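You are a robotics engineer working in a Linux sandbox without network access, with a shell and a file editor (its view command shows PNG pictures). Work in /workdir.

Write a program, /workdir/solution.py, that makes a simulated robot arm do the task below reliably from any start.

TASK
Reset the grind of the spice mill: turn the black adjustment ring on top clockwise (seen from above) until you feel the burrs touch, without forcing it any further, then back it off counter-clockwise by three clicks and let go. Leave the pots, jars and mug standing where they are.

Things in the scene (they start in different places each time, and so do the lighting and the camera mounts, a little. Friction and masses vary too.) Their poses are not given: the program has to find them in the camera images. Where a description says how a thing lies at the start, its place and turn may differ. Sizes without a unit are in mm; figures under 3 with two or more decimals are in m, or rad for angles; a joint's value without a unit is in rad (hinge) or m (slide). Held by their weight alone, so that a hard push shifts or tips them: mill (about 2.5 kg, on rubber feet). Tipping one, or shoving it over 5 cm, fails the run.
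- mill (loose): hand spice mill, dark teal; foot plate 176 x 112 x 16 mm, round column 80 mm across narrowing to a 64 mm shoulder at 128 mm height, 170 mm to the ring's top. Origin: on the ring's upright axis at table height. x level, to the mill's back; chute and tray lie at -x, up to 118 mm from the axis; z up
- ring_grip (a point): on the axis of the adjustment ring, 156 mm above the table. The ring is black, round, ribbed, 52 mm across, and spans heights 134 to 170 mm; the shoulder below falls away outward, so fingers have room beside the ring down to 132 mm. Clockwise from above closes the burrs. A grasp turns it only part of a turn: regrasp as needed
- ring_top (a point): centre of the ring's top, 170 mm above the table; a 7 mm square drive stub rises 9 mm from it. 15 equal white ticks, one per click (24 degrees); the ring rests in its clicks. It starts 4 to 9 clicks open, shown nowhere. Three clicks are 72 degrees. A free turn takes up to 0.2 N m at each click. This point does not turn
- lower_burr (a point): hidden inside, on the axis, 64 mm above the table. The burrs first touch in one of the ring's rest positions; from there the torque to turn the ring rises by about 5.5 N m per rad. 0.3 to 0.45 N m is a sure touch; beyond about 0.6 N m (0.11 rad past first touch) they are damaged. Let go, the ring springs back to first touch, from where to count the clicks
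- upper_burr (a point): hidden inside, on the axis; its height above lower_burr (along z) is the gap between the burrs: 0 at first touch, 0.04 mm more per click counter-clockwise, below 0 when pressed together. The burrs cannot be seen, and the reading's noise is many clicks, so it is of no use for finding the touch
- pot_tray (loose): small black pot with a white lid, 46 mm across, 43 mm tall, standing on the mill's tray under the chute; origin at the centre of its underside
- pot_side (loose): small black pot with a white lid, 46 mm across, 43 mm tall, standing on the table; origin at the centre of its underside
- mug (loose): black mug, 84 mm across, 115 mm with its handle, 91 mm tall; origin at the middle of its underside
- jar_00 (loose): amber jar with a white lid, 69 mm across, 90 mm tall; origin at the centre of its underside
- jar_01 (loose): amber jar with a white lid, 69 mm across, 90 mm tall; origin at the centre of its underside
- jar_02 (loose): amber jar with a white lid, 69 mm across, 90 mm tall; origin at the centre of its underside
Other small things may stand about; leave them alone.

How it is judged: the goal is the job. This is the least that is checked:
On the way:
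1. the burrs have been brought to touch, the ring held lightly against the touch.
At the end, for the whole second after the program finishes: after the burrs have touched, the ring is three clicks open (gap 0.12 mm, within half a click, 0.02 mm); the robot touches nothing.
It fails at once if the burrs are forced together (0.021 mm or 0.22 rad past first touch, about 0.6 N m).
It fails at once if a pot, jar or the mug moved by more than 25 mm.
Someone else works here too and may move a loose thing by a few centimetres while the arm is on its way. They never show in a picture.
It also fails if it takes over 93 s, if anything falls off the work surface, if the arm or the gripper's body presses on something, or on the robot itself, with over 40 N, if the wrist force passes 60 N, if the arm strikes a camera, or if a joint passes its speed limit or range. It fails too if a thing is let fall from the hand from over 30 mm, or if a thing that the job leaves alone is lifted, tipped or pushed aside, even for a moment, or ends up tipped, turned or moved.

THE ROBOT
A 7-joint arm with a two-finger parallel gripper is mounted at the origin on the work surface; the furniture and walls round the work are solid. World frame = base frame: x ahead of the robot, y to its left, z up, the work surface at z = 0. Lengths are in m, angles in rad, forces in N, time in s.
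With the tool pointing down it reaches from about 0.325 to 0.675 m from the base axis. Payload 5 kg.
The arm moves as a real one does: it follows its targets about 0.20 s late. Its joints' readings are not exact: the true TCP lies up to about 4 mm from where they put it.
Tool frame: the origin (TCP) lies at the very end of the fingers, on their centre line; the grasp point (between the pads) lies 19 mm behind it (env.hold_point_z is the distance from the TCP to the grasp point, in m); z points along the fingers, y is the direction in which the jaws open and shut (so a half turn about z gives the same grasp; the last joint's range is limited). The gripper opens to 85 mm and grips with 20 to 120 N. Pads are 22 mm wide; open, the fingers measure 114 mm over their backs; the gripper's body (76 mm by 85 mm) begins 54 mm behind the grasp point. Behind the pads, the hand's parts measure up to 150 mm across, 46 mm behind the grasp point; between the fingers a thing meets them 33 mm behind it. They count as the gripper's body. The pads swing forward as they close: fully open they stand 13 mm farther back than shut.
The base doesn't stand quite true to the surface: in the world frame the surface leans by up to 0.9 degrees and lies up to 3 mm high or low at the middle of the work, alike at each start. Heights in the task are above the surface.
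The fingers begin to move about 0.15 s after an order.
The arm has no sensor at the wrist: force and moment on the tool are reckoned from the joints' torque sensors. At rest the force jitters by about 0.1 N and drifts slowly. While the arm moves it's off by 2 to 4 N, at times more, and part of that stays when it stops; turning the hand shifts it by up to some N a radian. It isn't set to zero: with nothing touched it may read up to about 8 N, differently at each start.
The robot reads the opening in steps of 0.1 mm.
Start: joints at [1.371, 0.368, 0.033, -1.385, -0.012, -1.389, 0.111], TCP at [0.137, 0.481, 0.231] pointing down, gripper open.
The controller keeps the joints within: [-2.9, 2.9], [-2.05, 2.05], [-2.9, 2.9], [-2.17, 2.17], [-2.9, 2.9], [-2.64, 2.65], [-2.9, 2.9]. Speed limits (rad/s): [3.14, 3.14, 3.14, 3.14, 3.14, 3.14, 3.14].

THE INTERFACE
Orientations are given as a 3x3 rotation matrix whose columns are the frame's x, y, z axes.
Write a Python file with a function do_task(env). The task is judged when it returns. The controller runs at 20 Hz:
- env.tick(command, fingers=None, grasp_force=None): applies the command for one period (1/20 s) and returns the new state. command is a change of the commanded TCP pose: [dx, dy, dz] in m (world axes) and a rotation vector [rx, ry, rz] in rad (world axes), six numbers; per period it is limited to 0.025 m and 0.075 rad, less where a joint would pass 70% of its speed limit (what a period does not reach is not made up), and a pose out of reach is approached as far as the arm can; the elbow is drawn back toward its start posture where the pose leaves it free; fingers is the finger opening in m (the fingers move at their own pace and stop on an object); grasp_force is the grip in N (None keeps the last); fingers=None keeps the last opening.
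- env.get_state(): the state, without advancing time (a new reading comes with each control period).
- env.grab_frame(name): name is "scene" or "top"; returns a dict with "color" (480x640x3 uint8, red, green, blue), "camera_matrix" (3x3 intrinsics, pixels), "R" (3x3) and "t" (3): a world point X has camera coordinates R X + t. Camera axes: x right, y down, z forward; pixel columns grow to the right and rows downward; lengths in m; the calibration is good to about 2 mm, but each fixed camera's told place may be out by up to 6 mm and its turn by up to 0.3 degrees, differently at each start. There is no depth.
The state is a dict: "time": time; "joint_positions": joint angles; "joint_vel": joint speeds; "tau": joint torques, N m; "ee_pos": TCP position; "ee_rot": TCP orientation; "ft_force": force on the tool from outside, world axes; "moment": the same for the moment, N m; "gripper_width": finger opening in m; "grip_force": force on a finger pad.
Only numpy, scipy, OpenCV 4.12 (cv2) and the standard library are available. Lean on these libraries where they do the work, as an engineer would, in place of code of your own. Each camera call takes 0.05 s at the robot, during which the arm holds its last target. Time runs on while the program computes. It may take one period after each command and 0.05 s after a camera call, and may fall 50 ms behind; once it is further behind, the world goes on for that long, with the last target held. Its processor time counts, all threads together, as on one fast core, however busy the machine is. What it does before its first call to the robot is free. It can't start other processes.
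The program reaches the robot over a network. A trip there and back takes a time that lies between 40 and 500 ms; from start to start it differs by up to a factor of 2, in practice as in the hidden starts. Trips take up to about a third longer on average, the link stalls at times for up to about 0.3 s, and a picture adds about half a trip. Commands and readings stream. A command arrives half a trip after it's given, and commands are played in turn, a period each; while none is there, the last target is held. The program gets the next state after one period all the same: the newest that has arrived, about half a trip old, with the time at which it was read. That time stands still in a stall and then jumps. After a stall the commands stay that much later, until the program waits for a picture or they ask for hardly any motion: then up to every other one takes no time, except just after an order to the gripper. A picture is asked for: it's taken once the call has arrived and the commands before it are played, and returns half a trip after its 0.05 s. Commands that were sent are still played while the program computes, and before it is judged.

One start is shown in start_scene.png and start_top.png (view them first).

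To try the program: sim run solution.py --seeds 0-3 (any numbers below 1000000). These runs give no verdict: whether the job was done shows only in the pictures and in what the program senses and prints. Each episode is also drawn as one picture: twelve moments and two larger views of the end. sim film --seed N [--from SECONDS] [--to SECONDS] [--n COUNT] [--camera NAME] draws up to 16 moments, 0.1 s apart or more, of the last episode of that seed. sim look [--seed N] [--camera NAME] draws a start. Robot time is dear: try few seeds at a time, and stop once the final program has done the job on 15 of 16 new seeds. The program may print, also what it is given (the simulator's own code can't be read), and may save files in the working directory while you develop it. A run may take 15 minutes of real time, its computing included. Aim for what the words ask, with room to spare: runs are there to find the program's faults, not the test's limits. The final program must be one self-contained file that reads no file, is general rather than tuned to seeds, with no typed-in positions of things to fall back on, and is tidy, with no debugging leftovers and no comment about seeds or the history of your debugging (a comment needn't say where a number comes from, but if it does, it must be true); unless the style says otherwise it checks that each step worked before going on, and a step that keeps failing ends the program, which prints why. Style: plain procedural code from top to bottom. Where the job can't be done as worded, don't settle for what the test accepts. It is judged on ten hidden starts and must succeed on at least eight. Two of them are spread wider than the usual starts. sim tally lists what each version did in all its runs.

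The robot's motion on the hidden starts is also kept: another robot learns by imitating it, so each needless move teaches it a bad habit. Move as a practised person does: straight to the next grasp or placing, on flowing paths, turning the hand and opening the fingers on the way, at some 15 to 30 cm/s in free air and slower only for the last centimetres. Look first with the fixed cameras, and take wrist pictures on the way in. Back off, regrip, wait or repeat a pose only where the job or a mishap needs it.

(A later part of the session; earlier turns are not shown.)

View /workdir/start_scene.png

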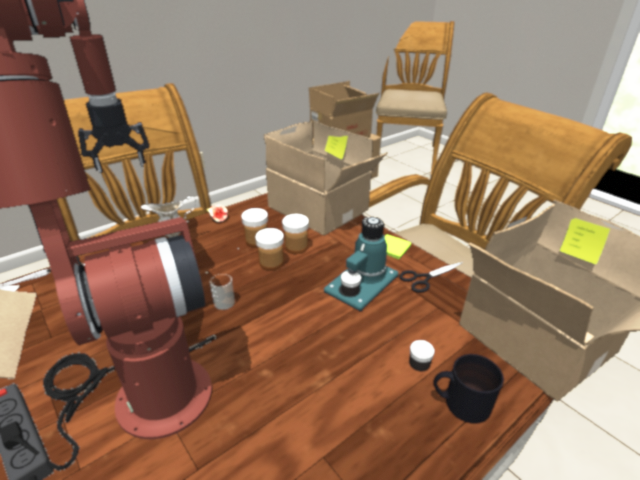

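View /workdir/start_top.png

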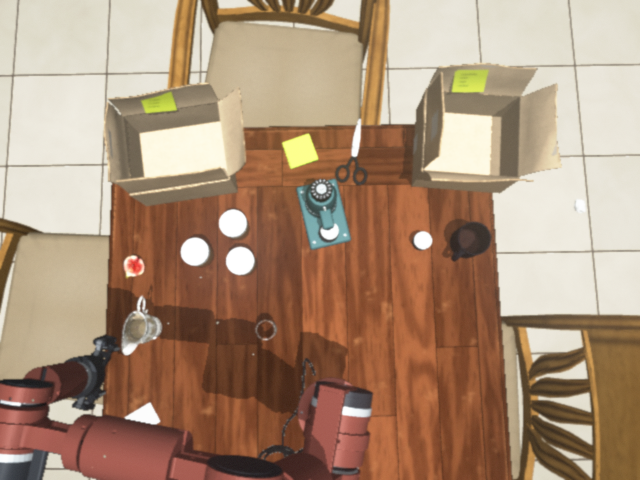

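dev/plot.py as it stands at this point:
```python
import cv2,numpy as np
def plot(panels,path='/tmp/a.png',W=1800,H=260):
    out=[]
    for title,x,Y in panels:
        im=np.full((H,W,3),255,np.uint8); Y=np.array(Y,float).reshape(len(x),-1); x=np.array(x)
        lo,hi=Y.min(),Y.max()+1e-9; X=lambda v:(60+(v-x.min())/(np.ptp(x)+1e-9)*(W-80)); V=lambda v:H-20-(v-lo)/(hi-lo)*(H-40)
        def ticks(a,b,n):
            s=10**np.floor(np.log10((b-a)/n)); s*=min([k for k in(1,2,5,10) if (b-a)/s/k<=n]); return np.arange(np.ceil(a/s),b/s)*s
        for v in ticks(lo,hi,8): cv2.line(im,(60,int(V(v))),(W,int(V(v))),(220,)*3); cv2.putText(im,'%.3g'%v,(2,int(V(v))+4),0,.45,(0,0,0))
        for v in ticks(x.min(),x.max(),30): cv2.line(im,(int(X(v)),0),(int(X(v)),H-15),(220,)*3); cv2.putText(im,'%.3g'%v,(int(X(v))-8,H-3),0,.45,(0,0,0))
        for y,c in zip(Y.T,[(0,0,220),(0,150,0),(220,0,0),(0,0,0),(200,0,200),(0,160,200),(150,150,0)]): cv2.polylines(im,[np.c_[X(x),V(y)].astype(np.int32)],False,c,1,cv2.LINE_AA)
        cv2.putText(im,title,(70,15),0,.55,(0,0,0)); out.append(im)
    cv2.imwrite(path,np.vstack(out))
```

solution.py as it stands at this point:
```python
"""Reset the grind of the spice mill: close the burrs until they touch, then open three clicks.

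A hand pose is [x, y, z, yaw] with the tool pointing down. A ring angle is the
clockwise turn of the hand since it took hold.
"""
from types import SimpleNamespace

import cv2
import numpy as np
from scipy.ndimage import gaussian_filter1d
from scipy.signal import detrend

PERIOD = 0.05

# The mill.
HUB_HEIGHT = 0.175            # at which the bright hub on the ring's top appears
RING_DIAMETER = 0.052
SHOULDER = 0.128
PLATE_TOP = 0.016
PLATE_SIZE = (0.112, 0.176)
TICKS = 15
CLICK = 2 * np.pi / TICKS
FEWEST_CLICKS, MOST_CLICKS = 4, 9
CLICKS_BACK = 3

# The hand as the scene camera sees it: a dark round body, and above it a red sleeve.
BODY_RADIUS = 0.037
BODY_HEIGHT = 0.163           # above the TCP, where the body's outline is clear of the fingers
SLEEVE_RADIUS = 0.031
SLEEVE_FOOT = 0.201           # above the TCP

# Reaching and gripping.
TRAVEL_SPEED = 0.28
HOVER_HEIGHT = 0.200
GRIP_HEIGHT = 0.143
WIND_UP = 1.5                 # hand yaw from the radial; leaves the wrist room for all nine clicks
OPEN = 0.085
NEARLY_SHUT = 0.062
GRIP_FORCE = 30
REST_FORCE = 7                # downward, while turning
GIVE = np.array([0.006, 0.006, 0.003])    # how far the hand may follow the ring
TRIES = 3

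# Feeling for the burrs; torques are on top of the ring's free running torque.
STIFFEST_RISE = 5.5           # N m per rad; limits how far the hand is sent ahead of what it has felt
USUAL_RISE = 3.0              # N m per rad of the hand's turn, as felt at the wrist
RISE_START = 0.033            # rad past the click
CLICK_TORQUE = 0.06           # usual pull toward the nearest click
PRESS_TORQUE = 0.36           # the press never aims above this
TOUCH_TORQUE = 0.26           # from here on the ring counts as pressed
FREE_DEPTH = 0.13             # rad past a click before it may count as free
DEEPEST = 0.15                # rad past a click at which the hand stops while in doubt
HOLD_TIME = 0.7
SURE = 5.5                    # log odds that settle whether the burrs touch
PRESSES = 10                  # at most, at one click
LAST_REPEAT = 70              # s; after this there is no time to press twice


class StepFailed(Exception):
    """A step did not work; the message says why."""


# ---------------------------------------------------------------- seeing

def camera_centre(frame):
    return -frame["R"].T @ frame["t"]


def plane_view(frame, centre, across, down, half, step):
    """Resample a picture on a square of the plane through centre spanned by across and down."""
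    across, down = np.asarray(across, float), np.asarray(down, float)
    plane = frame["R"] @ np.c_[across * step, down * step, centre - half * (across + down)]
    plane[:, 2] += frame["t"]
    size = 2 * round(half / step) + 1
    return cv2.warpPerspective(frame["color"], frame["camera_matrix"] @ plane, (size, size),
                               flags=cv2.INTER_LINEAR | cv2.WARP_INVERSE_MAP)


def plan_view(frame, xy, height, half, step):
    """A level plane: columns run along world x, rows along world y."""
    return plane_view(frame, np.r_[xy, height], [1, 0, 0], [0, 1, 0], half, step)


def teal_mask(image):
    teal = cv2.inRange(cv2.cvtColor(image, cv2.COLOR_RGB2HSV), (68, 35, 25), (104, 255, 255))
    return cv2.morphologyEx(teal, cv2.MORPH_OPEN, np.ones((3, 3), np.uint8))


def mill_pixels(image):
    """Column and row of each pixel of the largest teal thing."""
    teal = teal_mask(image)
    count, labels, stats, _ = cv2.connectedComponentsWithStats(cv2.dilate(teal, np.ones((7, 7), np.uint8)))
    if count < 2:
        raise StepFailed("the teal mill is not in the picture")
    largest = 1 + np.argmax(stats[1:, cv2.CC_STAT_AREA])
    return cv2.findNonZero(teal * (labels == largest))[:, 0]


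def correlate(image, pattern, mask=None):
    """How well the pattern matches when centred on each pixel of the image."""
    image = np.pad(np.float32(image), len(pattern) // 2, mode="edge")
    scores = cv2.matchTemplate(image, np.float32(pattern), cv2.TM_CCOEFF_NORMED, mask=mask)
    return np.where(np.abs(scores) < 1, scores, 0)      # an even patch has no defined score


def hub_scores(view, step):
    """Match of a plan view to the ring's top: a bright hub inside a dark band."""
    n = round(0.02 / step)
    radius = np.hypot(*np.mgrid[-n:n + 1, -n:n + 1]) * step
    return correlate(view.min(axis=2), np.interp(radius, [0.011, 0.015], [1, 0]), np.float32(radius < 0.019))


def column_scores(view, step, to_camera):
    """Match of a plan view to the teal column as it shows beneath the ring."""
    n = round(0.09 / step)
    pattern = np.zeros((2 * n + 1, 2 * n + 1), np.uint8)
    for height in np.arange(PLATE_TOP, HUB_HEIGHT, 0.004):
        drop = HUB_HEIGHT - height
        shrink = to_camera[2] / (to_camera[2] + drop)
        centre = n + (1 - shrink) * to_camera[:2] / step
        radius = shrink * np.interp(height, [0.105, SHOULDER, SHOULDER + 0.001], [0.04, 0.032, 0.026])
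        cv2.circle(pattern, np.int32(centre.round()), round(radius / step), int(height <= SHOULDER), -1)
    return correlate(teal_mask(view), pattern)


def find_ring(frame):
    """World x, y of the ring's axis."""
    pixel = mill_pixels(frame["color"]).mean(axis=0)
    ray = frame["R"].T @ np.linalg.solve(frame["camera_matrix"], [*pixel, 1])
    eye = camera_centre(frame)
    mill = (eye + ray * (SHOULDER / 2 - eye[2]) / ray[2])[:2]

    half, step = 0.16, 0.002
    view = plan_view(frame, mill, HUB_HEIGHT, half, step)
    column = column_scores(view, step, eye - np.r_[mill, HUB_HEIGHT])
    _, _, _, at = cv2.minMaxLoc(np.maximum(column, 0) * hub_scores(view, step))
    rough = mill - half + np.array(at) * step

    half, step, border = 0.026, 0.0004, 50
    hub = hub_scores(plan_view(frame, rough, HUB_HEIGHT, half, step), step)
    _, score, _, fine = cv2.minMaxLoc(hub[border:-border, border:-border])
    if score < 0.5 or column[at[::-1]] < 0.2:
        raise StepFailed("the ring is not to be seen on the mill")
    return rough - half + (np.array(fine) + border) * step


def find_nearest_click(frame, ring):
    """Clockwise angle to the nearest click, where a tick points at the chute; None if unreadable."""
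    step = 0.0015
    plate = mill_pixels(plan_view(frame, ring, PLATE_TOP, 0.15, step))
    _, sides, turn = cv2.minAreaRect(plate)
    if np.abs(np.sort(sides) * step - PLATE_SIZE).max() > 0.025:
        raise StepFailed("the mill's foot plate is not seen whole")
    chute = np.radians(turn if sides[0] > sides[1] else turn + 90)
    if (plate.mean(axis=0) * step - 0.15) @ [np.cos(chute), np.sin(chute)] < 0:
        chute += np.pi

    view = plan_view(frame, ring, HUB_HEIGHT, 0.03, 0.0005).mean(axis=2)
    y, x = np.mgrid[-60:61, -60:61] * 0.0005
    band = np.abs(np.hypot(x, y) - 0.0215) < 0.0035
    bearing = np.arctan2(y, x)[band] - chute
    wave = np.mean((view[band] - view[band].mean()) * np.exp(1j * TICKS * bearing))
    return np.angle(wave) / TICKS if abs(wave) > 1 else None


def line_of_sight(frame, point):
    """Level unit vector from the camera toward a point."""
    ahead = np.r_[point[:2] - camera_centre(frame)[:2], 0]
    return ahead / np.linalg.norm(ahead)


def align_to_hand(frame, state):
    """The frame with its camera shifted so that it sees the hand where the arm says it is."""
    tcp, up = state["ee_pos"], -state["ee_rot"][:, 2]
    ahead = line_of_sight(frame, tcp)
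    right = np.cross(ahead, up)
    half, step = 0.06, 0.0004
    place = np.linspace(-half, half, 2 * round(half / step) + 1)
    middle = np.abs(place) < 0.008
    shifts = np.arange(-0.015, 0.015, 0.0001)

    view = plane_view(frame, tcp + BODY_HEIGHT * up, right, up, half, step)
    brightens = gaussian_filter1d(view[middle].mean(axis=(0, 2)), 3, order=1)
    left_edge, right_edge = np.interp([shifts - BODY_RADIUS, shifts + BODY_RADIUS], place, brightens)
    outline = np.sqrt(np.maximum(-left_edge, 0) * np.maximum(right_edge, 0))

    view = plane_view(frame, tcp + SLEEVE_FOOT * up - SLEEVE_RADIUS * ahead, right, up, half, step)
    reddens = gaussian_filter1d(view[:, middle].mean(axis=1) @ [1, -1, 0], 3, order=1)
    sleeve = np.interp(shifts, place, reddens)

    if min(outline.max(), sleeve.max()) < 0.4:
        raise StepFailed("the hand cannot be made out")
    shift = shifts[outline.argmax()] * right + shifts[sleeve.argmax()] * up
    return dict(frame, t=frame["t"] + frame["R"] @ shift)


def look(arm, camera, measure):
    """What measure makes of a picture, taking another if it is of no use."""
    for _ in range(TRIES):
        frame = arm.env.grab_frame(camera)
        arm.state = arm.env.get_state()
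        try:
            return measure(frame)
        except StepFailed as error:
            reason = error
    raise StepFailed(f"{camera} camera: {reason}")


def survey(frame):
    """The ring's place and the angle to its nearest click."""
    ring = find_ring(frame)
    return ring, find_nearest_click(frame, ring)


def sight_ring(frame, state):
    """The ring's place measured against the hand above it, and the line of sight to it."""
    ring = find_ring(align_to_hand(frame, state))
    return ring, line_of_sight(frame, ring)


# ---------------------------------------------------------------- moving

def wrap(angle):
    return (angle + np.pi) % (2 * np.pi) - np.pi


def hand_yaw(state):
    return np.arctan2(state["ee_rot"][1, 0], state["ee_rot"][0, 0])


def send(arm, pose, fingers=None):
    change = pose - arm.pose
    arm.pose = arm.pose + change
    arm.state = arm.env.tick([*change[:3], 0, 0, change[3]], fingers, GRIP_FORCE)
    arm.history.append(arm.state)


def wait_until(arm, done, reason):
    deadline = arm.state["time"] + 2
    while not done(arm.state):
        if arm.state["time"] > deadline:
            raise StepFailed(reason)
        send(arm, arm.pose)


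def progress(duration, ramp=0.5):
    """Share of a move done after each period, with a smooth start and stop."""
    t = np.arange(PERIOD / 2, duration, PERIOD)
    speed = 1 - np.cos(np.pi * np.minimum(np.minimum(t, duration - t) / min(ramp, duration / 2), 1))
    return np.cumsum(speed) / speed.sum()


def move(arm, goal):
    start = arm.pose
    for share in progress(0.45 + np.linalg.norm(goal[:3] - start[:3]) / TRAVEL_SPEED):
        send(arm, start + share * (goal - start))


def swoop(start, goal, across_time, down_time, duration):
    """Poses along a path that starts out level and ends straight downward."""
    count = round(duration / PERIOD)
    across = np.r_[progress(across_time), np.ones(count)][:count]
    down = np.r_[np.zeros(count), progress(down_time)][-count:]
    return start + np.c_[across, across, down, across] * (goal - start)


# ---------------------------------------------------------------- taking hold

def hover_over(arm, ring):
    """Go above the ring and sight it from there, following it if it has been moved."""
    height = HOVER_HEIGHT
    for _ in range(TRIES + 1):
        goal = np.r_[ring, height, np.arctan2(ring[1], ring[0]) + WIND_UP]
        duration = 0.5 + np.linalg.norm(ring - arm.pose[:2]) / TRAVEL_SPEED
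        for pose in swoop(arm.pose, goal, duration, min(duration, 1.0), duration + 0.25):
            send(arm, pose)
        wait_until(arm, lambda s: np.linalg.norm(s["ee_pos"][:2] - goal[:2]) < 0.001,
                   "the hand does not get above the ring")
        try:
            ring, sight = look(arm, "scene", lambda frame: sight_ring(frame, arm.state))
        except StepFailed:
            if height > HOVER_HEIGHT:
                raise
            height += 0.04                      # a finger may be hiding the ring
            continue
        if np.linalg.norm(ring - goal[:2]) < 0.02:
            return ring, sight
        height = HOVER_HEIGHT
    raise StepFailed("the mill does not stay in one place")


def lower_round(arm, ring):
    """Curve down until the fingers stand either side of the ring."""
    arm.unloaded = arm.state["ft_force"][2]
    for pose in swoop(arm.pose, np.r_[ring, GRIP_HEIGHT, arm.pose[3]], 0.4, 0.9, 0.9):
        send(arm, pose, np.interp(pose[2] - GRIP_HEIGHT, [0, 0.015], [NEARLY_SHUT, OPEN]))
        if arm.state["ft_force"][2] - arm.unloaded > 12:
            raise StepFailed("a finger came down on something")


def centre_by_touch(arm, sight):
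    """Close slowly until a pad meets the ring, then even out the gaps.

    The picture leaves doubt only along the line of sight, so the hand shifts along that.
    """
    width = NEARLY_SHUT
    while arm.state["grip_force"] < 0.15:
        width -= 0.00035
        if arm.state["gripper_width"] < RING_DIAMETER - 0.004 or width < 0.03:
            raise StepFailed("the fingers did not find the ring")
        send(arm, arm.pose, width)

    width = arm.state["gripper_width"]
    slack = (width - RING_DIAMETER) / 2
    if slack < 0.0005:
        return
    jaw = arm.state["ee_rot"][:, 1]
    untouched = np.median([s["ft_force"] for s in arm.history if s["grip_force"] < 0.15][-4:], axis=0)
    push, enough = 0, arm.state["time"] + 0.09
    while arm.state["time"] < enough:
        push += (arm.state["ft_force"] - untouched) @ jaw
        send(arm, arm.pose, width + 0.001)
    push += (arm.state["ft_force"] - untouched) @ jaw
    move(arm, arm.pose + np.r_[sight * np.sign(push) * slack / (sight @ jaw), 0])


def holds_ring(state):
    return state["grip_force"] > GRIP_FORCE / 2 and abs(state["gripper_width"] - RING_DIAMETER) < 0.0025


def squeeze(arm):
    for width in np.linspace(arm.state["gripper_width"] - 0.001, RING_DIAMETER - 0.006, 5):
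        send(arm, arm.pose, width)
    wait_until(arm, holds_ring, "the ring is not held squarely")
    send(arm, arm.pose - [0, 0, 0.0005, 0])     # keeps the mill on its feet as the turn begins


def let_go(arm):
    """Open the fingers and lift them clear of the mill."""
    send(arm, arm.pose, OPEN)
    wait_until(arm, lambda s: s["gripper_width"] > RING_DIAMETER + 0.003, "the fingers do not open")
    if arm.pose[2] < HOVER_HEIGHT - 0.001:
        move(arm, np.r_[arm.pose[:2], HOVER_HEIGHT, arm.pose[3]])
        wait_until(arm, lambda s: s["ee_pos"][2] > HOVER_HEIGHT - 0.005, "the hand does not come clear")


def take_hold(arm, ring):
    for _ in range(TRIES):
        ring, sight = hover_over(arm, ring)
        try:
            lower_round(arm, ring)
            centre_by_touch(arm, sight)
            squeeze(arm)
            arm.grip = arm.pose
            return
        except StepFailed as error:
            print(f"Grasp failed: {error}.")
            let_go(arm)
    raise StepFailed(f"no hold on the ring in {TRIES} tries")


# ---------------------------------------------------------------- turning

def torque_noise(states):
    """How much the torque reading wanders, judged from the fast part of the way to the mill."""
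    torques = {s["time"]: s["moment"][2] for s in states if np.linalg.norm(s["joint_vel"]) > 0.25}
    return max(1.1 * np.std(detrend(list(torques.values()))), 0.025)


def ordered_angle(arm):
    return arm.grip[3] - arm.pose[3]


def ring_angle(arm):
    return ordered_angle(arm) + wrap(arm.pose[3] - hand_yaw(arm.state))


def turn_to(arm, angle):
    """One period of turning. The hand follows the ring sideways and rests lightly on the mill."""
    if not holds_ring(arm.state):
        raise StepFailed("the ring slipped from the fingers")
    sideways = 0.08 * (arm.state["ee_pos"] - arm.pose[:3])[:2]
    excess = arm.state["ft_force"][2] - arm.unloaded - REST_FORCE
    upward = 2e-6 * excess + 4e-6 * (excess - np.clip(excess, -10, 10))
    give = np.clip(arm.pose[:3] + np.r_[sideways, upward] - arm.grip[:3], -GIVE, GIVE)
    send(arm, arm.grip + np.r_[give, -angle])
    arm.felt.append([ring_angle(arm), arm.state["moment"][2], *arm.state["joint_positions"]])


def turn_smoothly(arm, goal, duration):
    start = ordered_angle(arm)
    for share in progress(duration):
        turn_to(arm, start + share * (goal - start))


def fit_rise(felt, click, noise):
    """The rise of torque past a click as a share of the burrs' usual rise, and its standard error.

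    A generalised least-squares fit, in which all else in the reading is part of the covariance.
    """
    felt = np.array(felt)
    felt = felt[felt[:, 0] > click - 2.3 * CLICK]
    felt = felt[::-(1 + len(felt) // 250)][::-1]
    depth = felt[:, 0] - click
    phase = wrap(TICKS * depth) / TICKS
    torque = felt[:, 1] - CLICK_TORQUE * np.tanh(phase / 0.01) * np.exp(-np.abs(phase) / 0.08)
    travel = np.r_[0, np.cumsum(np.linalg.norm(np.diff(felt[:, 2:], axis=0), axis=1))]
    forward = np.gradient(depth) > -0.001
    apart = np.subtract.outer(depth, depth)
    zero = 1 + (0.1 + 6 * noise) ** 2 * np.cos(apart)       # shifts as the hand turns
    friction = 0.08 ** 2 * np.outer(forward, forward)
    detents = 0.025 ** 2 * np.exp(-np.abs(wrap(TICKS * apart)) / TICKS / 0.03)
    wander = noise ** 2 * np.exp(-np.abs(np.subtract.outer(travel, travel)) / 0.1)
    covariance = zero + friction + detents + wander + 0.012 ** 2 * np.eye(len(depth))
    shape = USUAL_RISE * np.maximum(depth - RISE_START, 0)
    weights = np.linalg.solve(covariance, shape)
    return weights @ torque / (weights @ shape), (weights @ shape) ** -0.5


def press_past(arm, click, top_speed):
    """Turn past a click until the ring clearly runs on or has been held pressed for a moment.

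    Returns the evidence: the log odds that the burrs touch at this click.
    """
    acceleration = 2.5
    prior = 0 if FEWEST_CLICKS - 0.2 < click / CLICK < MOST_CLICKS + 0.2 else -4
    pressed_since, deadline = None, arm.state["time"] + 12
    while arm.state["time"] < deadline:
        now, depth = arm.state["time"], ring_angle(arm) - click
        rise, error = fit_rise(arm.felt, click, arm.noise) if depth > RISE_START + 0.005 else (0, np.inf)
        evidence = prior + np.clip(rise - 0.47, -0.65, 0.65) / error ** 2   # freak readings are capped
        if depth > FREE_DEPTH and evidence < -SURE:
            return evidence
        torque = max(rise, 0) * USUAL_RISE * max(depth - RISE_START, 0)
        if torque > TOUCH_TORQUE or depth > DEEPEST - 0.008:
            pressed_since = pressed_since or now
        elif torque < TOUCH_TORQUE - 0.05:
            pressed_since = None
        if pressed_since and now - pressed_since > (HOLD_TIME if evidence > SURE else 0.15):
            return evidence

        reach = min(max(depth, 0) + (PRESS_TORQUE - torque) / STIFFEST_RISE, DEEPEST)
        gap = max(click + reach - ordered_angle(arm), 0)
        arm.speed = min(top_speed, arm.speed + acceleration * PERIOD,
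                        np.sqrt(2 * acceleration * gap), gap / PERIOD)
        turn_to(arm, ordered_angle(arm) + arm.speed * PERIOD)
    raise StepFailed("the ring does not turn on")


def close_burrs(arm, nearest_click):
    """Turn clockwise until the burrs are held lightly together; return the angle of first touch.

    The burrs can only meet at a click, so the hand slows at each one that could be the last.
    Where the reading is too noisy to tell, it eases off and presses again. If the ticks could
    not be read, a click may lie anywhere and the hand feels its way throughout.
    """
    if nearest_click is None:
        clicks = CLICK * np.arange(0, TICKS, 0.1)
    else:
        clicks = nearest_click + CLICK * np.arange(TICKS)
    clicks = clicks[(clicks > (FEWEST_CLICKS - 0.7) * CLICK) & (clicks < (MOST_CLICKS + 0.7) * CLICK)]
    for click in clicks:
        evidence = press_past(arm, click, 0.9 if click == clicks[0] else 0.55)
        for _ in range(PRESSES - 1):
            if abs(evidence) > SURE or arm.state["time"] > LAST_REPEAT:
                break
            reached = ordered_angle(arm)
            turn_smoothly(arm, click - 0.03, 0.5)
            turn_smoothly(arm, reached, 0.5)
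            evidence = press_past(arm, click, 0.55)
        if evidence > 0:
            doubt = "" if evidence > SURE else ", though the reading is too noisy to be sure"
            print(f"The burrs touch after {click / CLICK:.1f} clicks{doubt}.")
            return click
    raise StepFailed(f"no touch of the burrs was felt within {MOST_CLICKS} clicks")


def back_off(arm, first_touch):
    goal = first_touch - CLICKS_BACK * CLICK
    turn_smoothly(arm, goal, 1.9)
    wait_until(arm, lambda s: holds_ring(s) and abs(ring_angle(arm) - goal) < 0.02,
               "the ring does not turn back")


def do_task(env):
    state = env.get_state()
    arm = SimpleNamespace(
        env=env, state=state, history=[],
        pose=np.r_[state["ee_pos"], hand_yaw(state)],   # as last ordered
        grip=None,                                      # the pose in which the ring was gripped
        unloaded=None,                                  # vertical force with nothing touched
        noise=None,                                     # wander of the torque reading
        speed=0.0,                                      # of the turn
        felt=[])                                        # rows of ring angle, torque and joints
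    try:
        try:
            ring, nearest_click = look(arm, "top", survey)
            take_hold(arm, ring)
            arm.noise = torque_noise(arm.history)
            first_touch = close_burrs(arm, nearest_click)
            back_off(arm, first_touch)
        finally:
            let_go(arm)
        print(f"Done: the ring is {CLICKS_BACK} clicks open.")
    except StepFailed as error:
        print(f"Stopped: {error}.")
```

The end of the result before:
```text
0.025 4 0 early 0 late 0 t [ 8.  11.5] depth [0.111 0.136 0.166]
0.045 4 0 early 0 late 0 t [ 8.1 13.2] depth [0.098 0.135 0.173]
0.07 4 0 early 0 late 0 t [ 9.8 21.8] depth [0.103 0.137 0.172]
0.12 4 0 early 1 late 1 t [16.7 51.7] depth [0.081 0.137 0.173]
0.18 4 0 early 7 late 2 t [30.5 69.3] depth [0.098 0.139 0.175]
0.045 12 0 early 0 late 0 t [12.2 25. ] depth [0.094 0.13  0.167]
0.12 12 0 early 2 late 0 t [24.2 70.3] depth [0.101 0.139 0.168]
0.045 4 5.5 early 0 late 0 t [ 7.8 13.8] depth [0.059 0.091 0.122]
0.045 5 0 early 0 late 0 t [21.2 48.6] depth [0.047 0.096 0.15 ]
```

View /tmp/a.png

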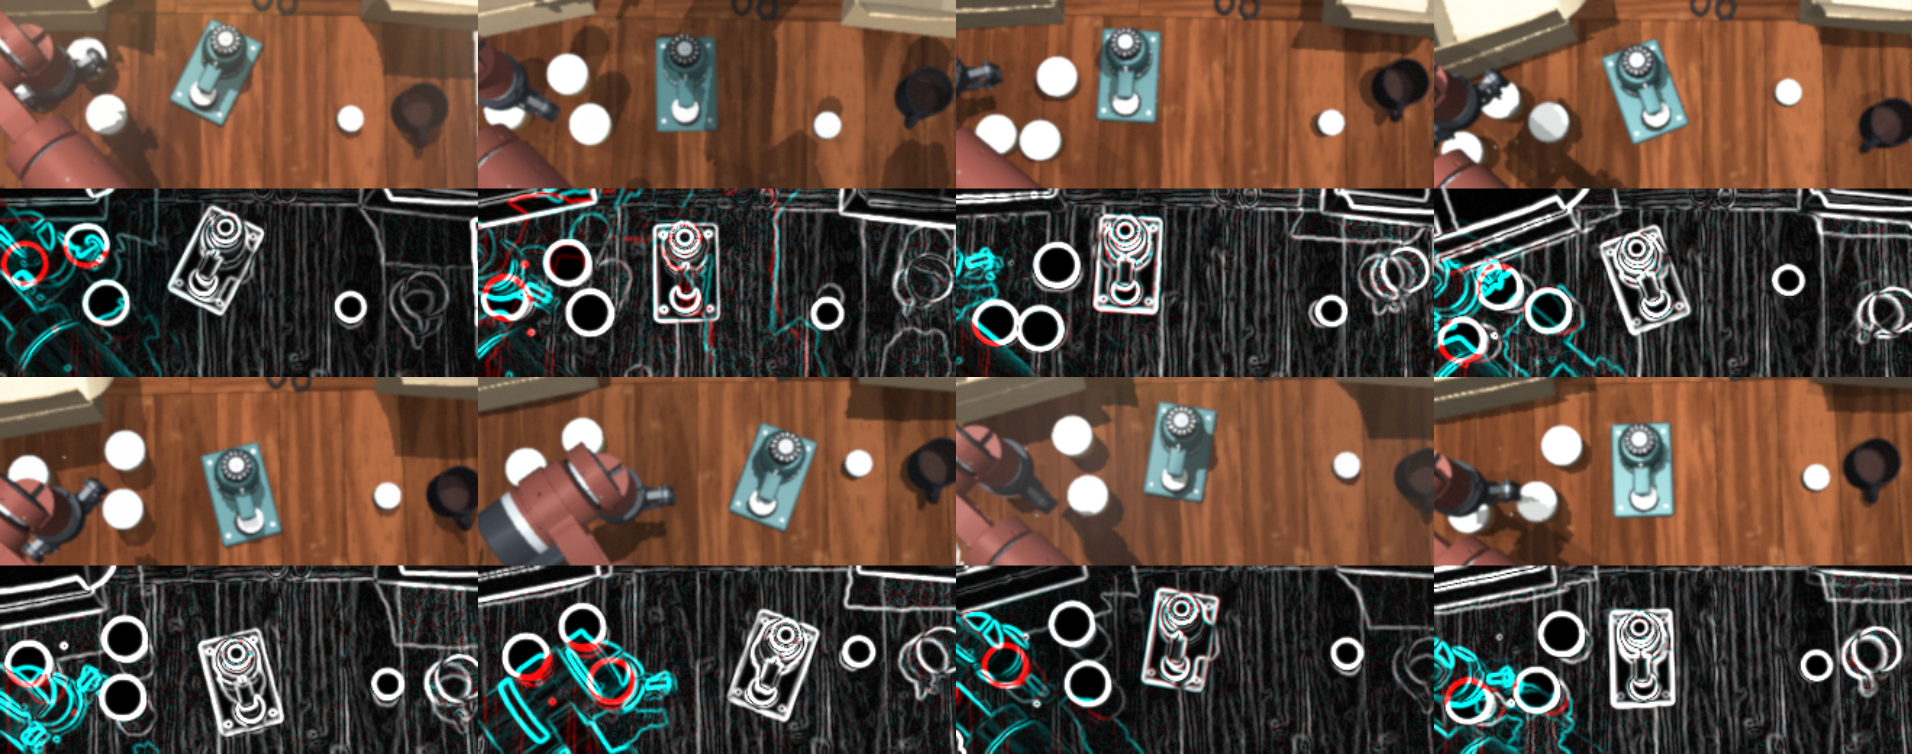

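```bash
cd /workdir; mv dev/runs/* dev/old; cat solution.py dev/wrap.py > dev/t.py; sim run dev/t.py --seeds 200-207 > dev/final1.txt; grep -v drawn dev/final1.txt
```

```text
seed 200: ran (40.21 s, 0.09 s of it while the program computed)
  peaks (forces smoothed over 0.04 s; joint_speed as a share of its limit): {'wrist_N': 31.49, 'joint_speed': 0.32}
  printed:
       click 4.14 depth 0.147 ev -2.8 noise 0.112 rise -0.02+-0.42
       click 4.14 depth 0.134 ev -6.3 noise 0.112 rise -0.10+-0.30
       click 5.14 depth 0.148 ev -4.0 noise 0.112 rise -0.19+-0.40
       click 5.14 depth 0.135 ev -6.1 noise 0.112 rise -0.05+-0.29
       click 6.14 depth 0.148 ev -0.7 noise 0.112 rise 0.37+-0.40
       click 6.14 depth 0.149 ev -3.5 noise 0.112 rise 0.20+-0.28
       click 6.14 depth 0.146 ev -4.5 noise 0.112 rise 0.22+-0.24
       click 6.14 depth 0.133 ev -8.2 noise 0.112 rise 0.09+-0.22
       click 7.14 depth 0.147 ev -4.0 noise 0.112 rise -0.15+-0.39
       click 7.14 depth 0.146 ev -4.5 noise 0.112 rise 0.12+-0.28
       click 7.14 depth 0.146 ev -5.1 noise 0.112 rise 0.18+-0.24
       click 7.14 depth 0.141 ev -6.9 noise 0.112 rise 0.16+-0.21
       click 8.14 depth 0.114 ev 2.5 noise 0.112 rise 1.30+-0.51
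       click 8.14 depth 0.146 ev 3.0 noise 0.112 rise 0.74+-0.30
       click 8.14 depth 0.145 ev 4.9 noise 0.112 rise 0.77+-0.25
       click 8.14 depth 0.146 ev 8.1 noise 0.112 rise 0.85+-0.22
    The burrs touch after 8.1 clicks.
    Done: the ring is 3 clicks open.
    t 36.9
    19796 ring [0.448 0.139] moved mm [ 0.2 -0.2] phase 0.14 -> -0.01 centring [2.  2.7] pics 4
seed 201: ran (26.72 s, 0.05 s of it while the program computed)
  peaks (forces smoothed over 0.04 s; joint_speed as a share of its limit): {'wrist_N': 25.15, 'joint_speed': 0.31}
  printed:
       click 3.70 depth 0.133 ev -22.8 noise 0.038 rise -0.28+-0.19
       click 4.70 depth 0.133 ev -9.8 noise 0.038 rise 0.15+-0.18
       click 5.70 depth 0.134 ev -17.2 noise 0.038 rise -0.05+-0.17
       click 6.70 depth 0.135 ev -13.9 noise 0.038 rise 0.06+-0.17
       click 7.70 depth 0.149 ev 6.4 noise 0.038 rise 0.62+-0.15
    The burrs touch after 7.7 clicks.
    Done: the ring is 3 clicks open.
    t 23.2
    22811 ring [ 0.446 -0.072] moved mm [-0.6 -0.7] phase -0.30 -> 0.02 centring [-3.2 -2.8] pics 4
seed 202: ran (19.98 s, 0.07 s of it while the program computed)
  peaks (forces smoothed over 0.04 s; joint_speed as a share of its limit): {'wrist_N': 24.65, 'joint_speed': 0.3}
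  printed:
       click 4.01 depth 0.143 ev -6.2 noise 0.056 rise 0.13+-0.23
       click 5.01 depth 0.147 ev 5.2 noise 0.056 rise 0.73+-0.22
       click 5.01 depth 0.149 ev 14.7 noise 0.056 rise 0.86+-0.16
    The burrs touch after 5.0 clicks.
    Done: the ring is 3 clicks open.
    t 16.7
    22465 ring [0.494 0.023] moved mm [-0.3  0. ] phase 0.01 -> 0.00 centring [-0.6 -0.6] pics 4
seed 203: ran (21.18 s, 0.07 s of it while the program computed)
  peaks (forces smoothed over 0.04 s; joint_speed as a share of its limit): {'wrist_N': 33.51, 'joint_speed': 0.3}
  printed:
       click 3.49 depth 0.131 ev -9.5 noise 0.052 rise 0.16+-0.24
       click 4.49 depth 0.131 ev -11.3 noise 0.052 rise -0.15+-0.23
       click 5.49 depth 0.133 ev -9.1 noise 0.052 rise -0.01+-0.23
       click 6.49 depth 0.141 ev 12.8 noise 0.052 rise 1.08+-0.22
    The burrs touch after 6.5 clicks.
    Done: the ring is 3 clicks open.
    t 17.8
    41649 ring [0.53  0.018] moved mm [-0.1 -0.1] phase 0.49 -> -0.00 centring [-2.2 -2.1] pics 4
seed 204: ran (21.09 s, 0.05 s of it while the program computed)
  peaks (forces smoothed over 0.04 s; joint_speed as a share of its limit): {'wrist_N': 31.34, 'joint_speed': 0.3}
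  printed:
       click 3.55 depth 0.130 ev -13.0 noise 0.059 rise -0.28+-0.27
       click 4.55 depth 0.134 ev -9.8 noise 0.059 rise -0.30+-0.26
       click 5.55 depth 0.139 ev -5.7 noise 0.059 rise 0.12+-0.25
       click 6.55 depth 0.150 ev 8.4 noise 0.059 rise 0.91+-0.23
    The burrs touch after 6.5 clicks.
    Done: the ring is 3 clicks open.
    t 17.7
    39413 ring [0.534 0.111] moved mm [-0.  -0.2] phase -0.45 -> -0.01 centring [2.4 2.6] pics 4
seed 205: ran (19.66 s, 0.06 s of it while the program computed)
  peaks (forces smoothed over 0.04 s; joint_speed as a share of its limit): {'wrist_N': 27.15, 'joint_speed': 0.3}
  printed:
       click 3.64 depth 0.135 ev -10.1 noise 0.066 rise -0.02+-0.28
       click 4.64 depth 0.134 ev -6.3 noise 0.066 rise -0.03+-0.28
       click 5.64 depth 0.145 ev 6.8 noise 0.066 rise 0.93+-0.26
    The burrs touch after 5.6 clicks.
    Done: the ring is 3 clicks open.
    t 16.3
    63601 ring [0.489 0.081] moved mm [ 0.1 -0.5] phase -0.36 -> 0.01 centring [1.9 2.1] pics 4
seed 206: ran (22.83 s, 0.07 s of it while the program computed)
  peaks (forces smoothed over 0.04 s; joint_speed as a share of its limit): {'wrist_N': 29.2, 'joint_speed': 0.31}
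  printed:
       click 3.67 depth 0.131 ev -6.9 noise 0.115 rise -0.44+-0.48
       click 4.67 depth 0.148 ev -3.7 noise 0.115 rise -0.44+-0.42
       click 4.67 depth 0.145 ev -5.5 noise 0.115 rise -0.02+-0.30
       click 5.67 depth 0.125 ev 2.3 noise 0.115 rise 1.01+-0.48
       click 5.67 depth 0.141 ev 6.3 noise 0.115 rise 1.07+-0.31
    The burrs touch after 5.7 clicks.
    Done: the ring is 3 clicks open.
    t 19.4
    24486 ring [ 0.425 -0.004] moved mm [ 0.2 -0. ] phase -0.33 -> 0.00 centring [-1.9 -2.1] pics 4
seed 207: ran (25.39 s)
  peaks (forces smoothed over 0.04 s; joint_speed as a share of its limit): {'wrist_N': 57.87, 'joint_speed': 0.3}
  printed:
       click 3.99 depth 0.131 ev -11.0 noise 0.052 rise -0.27+-0.24
       click 4.99 depth 0.136 ev -7.7 noise 0.052 rise 0.06+-0.23
       click 5.99 depth 0.130 ev -9.3 noise 0.052 rise -0.04+-0.23
       click 6.99 depth 0.133 ev -7.5 noise 0.052 rise 0.07+-0.23
       click 7.99 depth 0.148 ev 1.2 noise 0.052 rise 0.52+-0.21
       click 7.99 depth 0.151 ev 9.2 noise 0.052 rise 0.68+-0.15
    The burrs touch after 8.0 clicks.
    Done: the ring is 3 clicks open.
    t 22.0
    58165 ring [0.541 0.096] moved mm [-0.4 -1.8] phase -0.01 -> 0.02 centring [0.8 0.8] pics 4
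8 run
```

```bash
cd /workdir; cat > dev/p18.py <<'E'
import pickle,sys; from plot import *
P=[]
for p in sys.argv[1:]:
    F,L,I=pickle.load(open(p,'rb')); L=[s for s in L if s['tag'] not in('hover_over',)]
    A=lambda k:np.array([s[k] for s in L]); t=A('time'); R=A('ee_rot'); ref=I['squeeze'][2][:3]; c=A('cmd')[:,:3]-A('cmd')[A('tag')=='squeeze'][-1,:3]
    P+=[('F,grip,w7',t,np.c_[A('ft_force'),A('grip_force'),A('joint_vel')[:,6]*20]),('pos',t,np.clip((A('ee_pos')-ref)*1e3,-4,4)),('cmd',t,np.clip(c*1e3,-4,4)),('tilt mrad',t,R[:,:2,2]*1e3)]
plot(P,H=200)
E
python3 dev/p18.py dev/runs/58165.pkl dev/old/83338.pkl; python3 dev/p16.py dev/runs/* | cut -c1-125
```

View /tmp/a.png

```text
dev/runs/19796.pkl nz 0.112 slope 2.82+-0.50 det 0.053 fr 0.008 maxd 0.148 T 0.33 held 5.2s Fz -2 31 q7 2.16 lids mm [0.1 0.2
dev/runs/22465.pkl nz 0.056 slope 2.60+-0.35 det 0.066 fr 0.042 maxd 0.149 T 0.33 held 2.6s Fz -6 22 q7 0.82 lids mm [2.5 0.8
dev/runs/22811.pkl nz 0.038 slope 2.35+-0.30 det 0.040 fr 0.038 maxd 0.149 T 0.29 held 2.2s Fz -8 22 q7 1.94 lids mm [ 5.7  8
dev/runs/24486.pkl nz 0.115 slope 2.69+-0.75 det 0.073 fr 0.031 maxd 0.143 T 0.32 held 2.3s Fz -6 27 q7 1.10 lids mm [0.1 0. 
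dev/runs/39413.pkl nz 0.059 slope 2.80+-0.48 det 0.040 fr 0.047 maxd 0.150 T 0.35 held 1.8s Fz -6 29 q7 1.47 lids mm [2.3 0.5
dev/runs/41649.pkl nz 0.052 slope 3.17+-0.44 det 0.043 fr 0.037 maxd 0.142 T 0.37 held 1.7s Fz -8 35 q7 1.41 lids mm [  7.   
dev/runs/58165.pkl nz 0.052 slope 2.50+-0.30 det 0.059 fr 0.035 maxd 0.151 T 0.32 held 2.9s Fz -17 21 q7 2.09 lids mm [1.  4.
dev/runs/63601.pkl nz 0.066 slope 2.80+-0.55 det 0.029 fr 0.010 maxd 0.149 T 0.33 held 1.7s Fz -8 25 q7 1.06 lids mm [ 0.  15
[-0.14  -0.08  -0.04  -0.015  0.     0.015  0.04   0.08   0.12   0.16 ]
[-0.006 -0.022 -0.031 -0.047  0.009  0.036  0.037  0.021  0.004  0.003]
[0.02  0.04  0.07  0.1   0.125 0.15 ]
[0.004 0.045 0.105 0.191 0.27  0.326 0.02 ]
[0.013 0.013 0.015 0.016 0.017 0.019 0.003]
```

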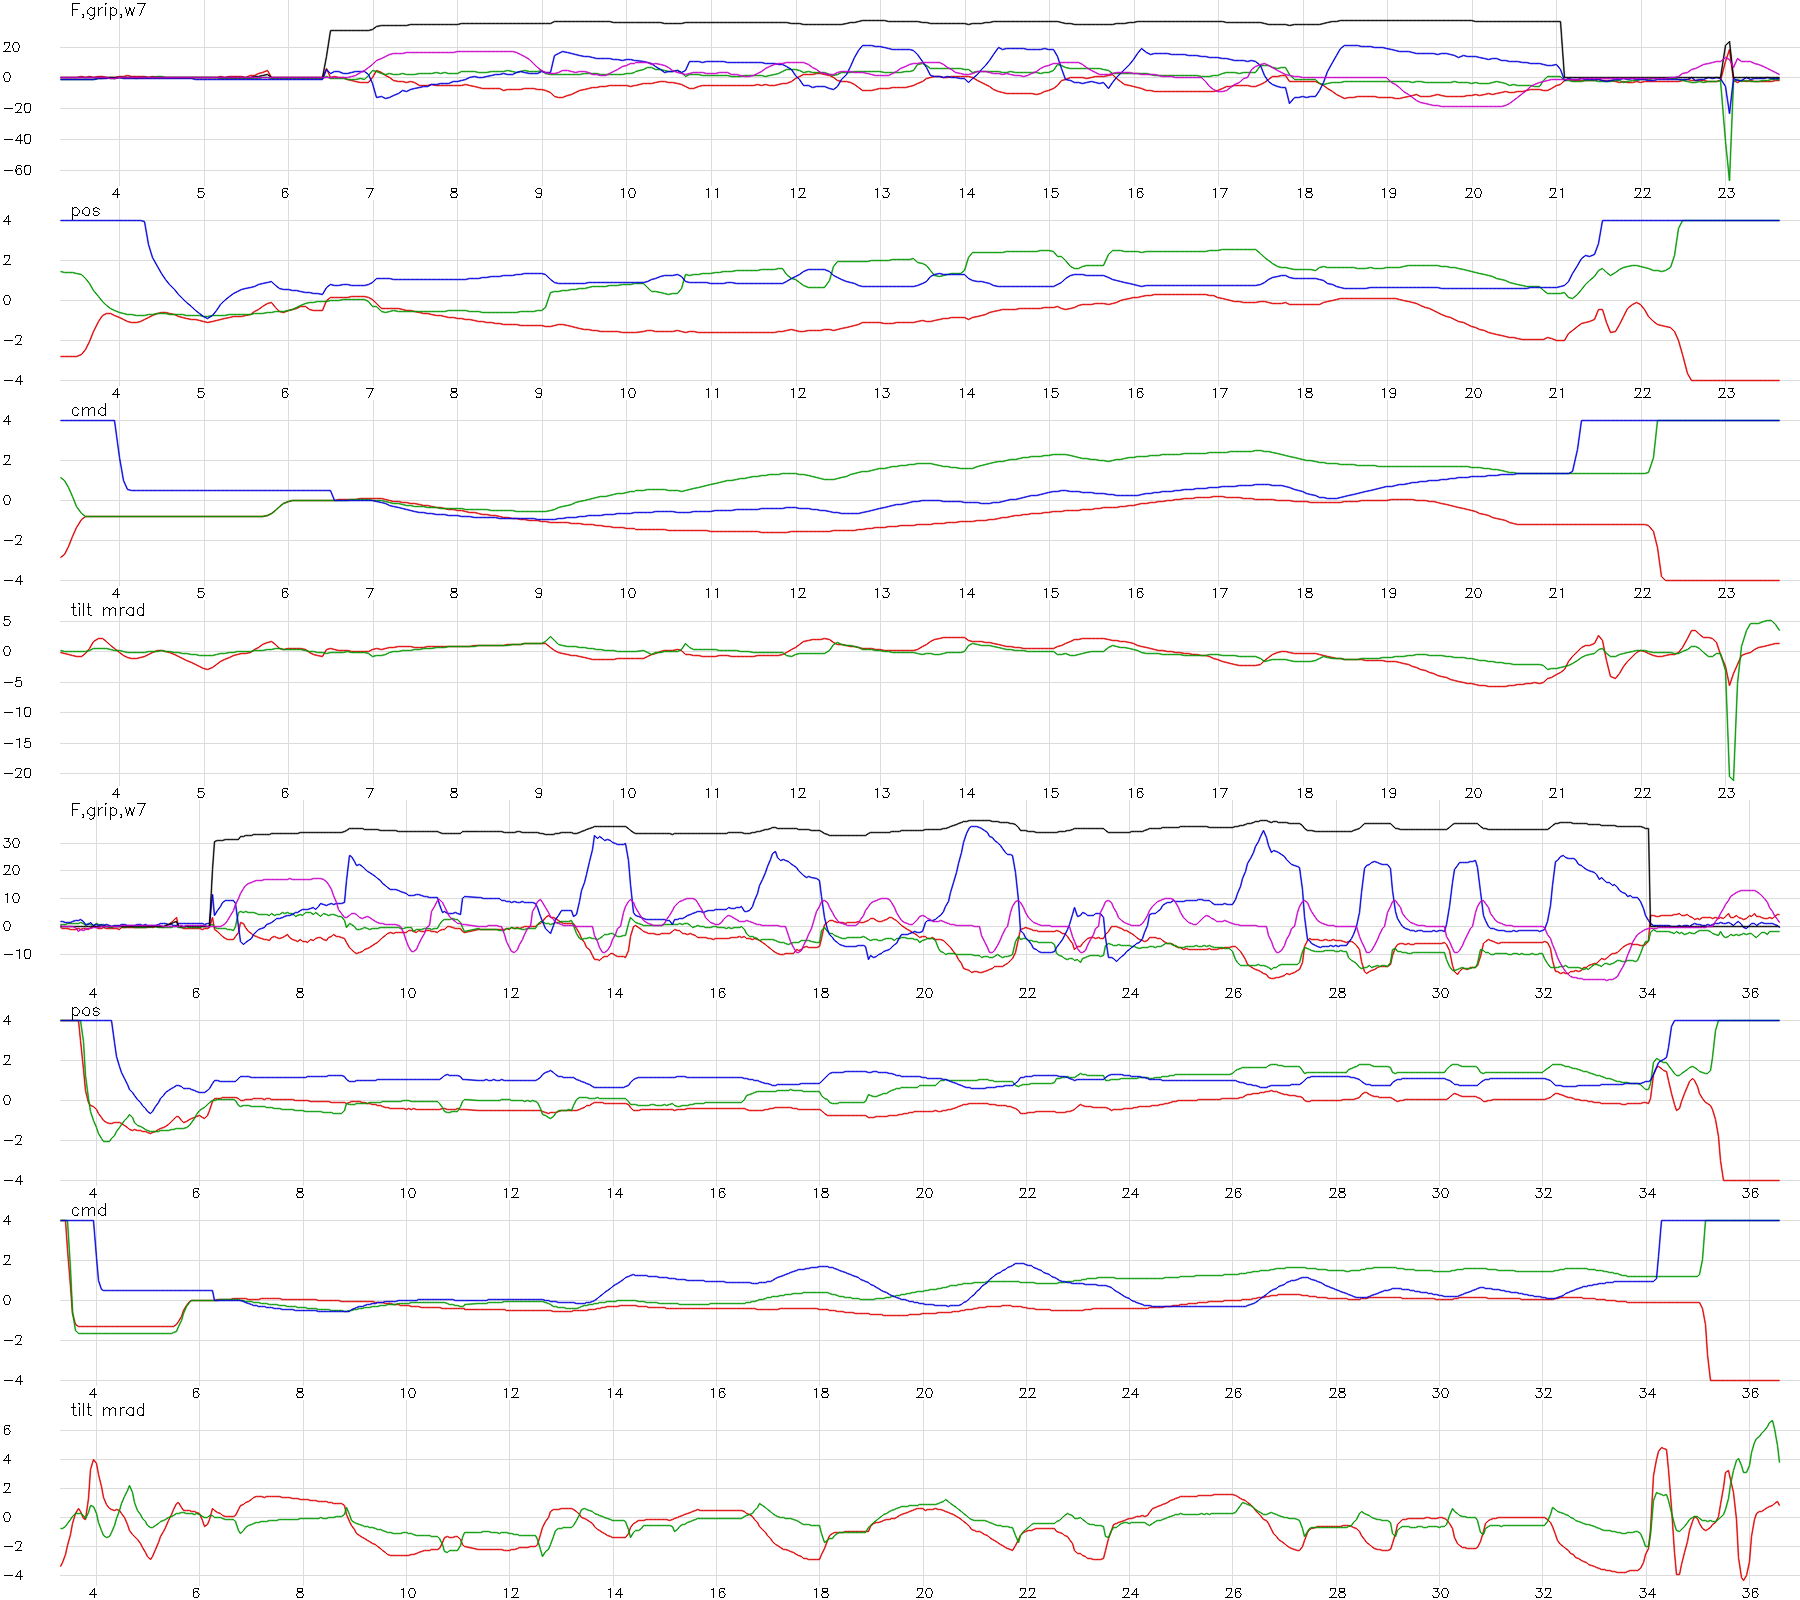

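```bash
cd /workdir; python3 - <<'E'
s=open('solution.py').read()
def rep(a,b):
    global s
    assert a in s,a; s=s.replace(a,b)
rep('''def swoop(start, goal, across_time, down_time, duration):
    """Poses along a path that starts out level and ends straight downward."""
''','''def swoop(start, goal, across_time, down_time, duration):
    """Poses along a path that starts out level and ends straight downward.

    A long way bows toward the base, away from the tall boxes at the far side of the table.
    """
''')
rep('''    return start + np.c_[across, across, down, across] * (goal - start)
''','''    poses = start + np.c_[across, across, down, across] * (goal - start)
    if np.linalg.norm(goal[:2] - start[:2]) > 0.2:
        middle = (start[:2] + goal[:2]) / 2
        bow = middle * min(PASSING_RADIUS / np.linalg.norm(middle) - 1, 0)
        poses[:, :2] += np.outer(4 * across * (1 - across), bow)
    return poses
''')
rep("TRAVEL_SPEED = 0.28\n","TRAVEL_SPEED = 0.27\nPASSING_RADIUS = 0.37         # from the base axis, half way to the mill\n")
open('solution.py','w').write(s)
E
python3 - <<'E'
import pickle,glob,sys; sys.path.insert(0,'.'); from solution import *
I=[]
for p in ['runs/58165','runs/39413','old/25712','old/64915','old/48382','runs/19796']:
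    F,L,N=pickle.load(open(f'dev/{p}.pkl','rb')); f=F[0]; im=cv2.resize(f['color'][:,:,::-1],None,fx=2,fy=2)
    def px(X): u=f['camera_matrix']@(f['R']@X+f['t']); return np.int32(2*u[:2]/u[2])
    def hand(P,c):
        j=np.array([np.sin(P[3]),-np.cos(P[3]),0])*.07; cv2.line(im,px(P[:3]+j+[0,0,.02]),px(P[:3]-j+[0,0,.02]),c,1)
    for s in [s for s in L if s['tag']=='hover_over'][::2]: hand(np.r_[s['ee_pos'],hand_yaw(s)],(255,0,0))
    for P in swoop(np.r_[L[0]['ee_pos'],hand_yaw(L[0])],N['hover_over'][2],2.5,1,2.75)[::2]: hand(P,(0,255,0))
    for s in L:
        if s['tag']=='check' and s['grip_force']>1: print(p,s['ee_pos']); hand(np.r_[s['ee_pos'],hand_yaw(s)],(0,0,255))
    I.append(im[200:760,140:760])
cv2.imwrite('/tmp/a.png',np.vstack([np.hstack(I[:3]),np.hstack(I[3:])]))
E
```

View /tmp/a.png

```text
runs/58165 [0.50129127 0.19698737 0.21613595]
runs/58165 [0.49642092 0.20060633 0.21757601]
```

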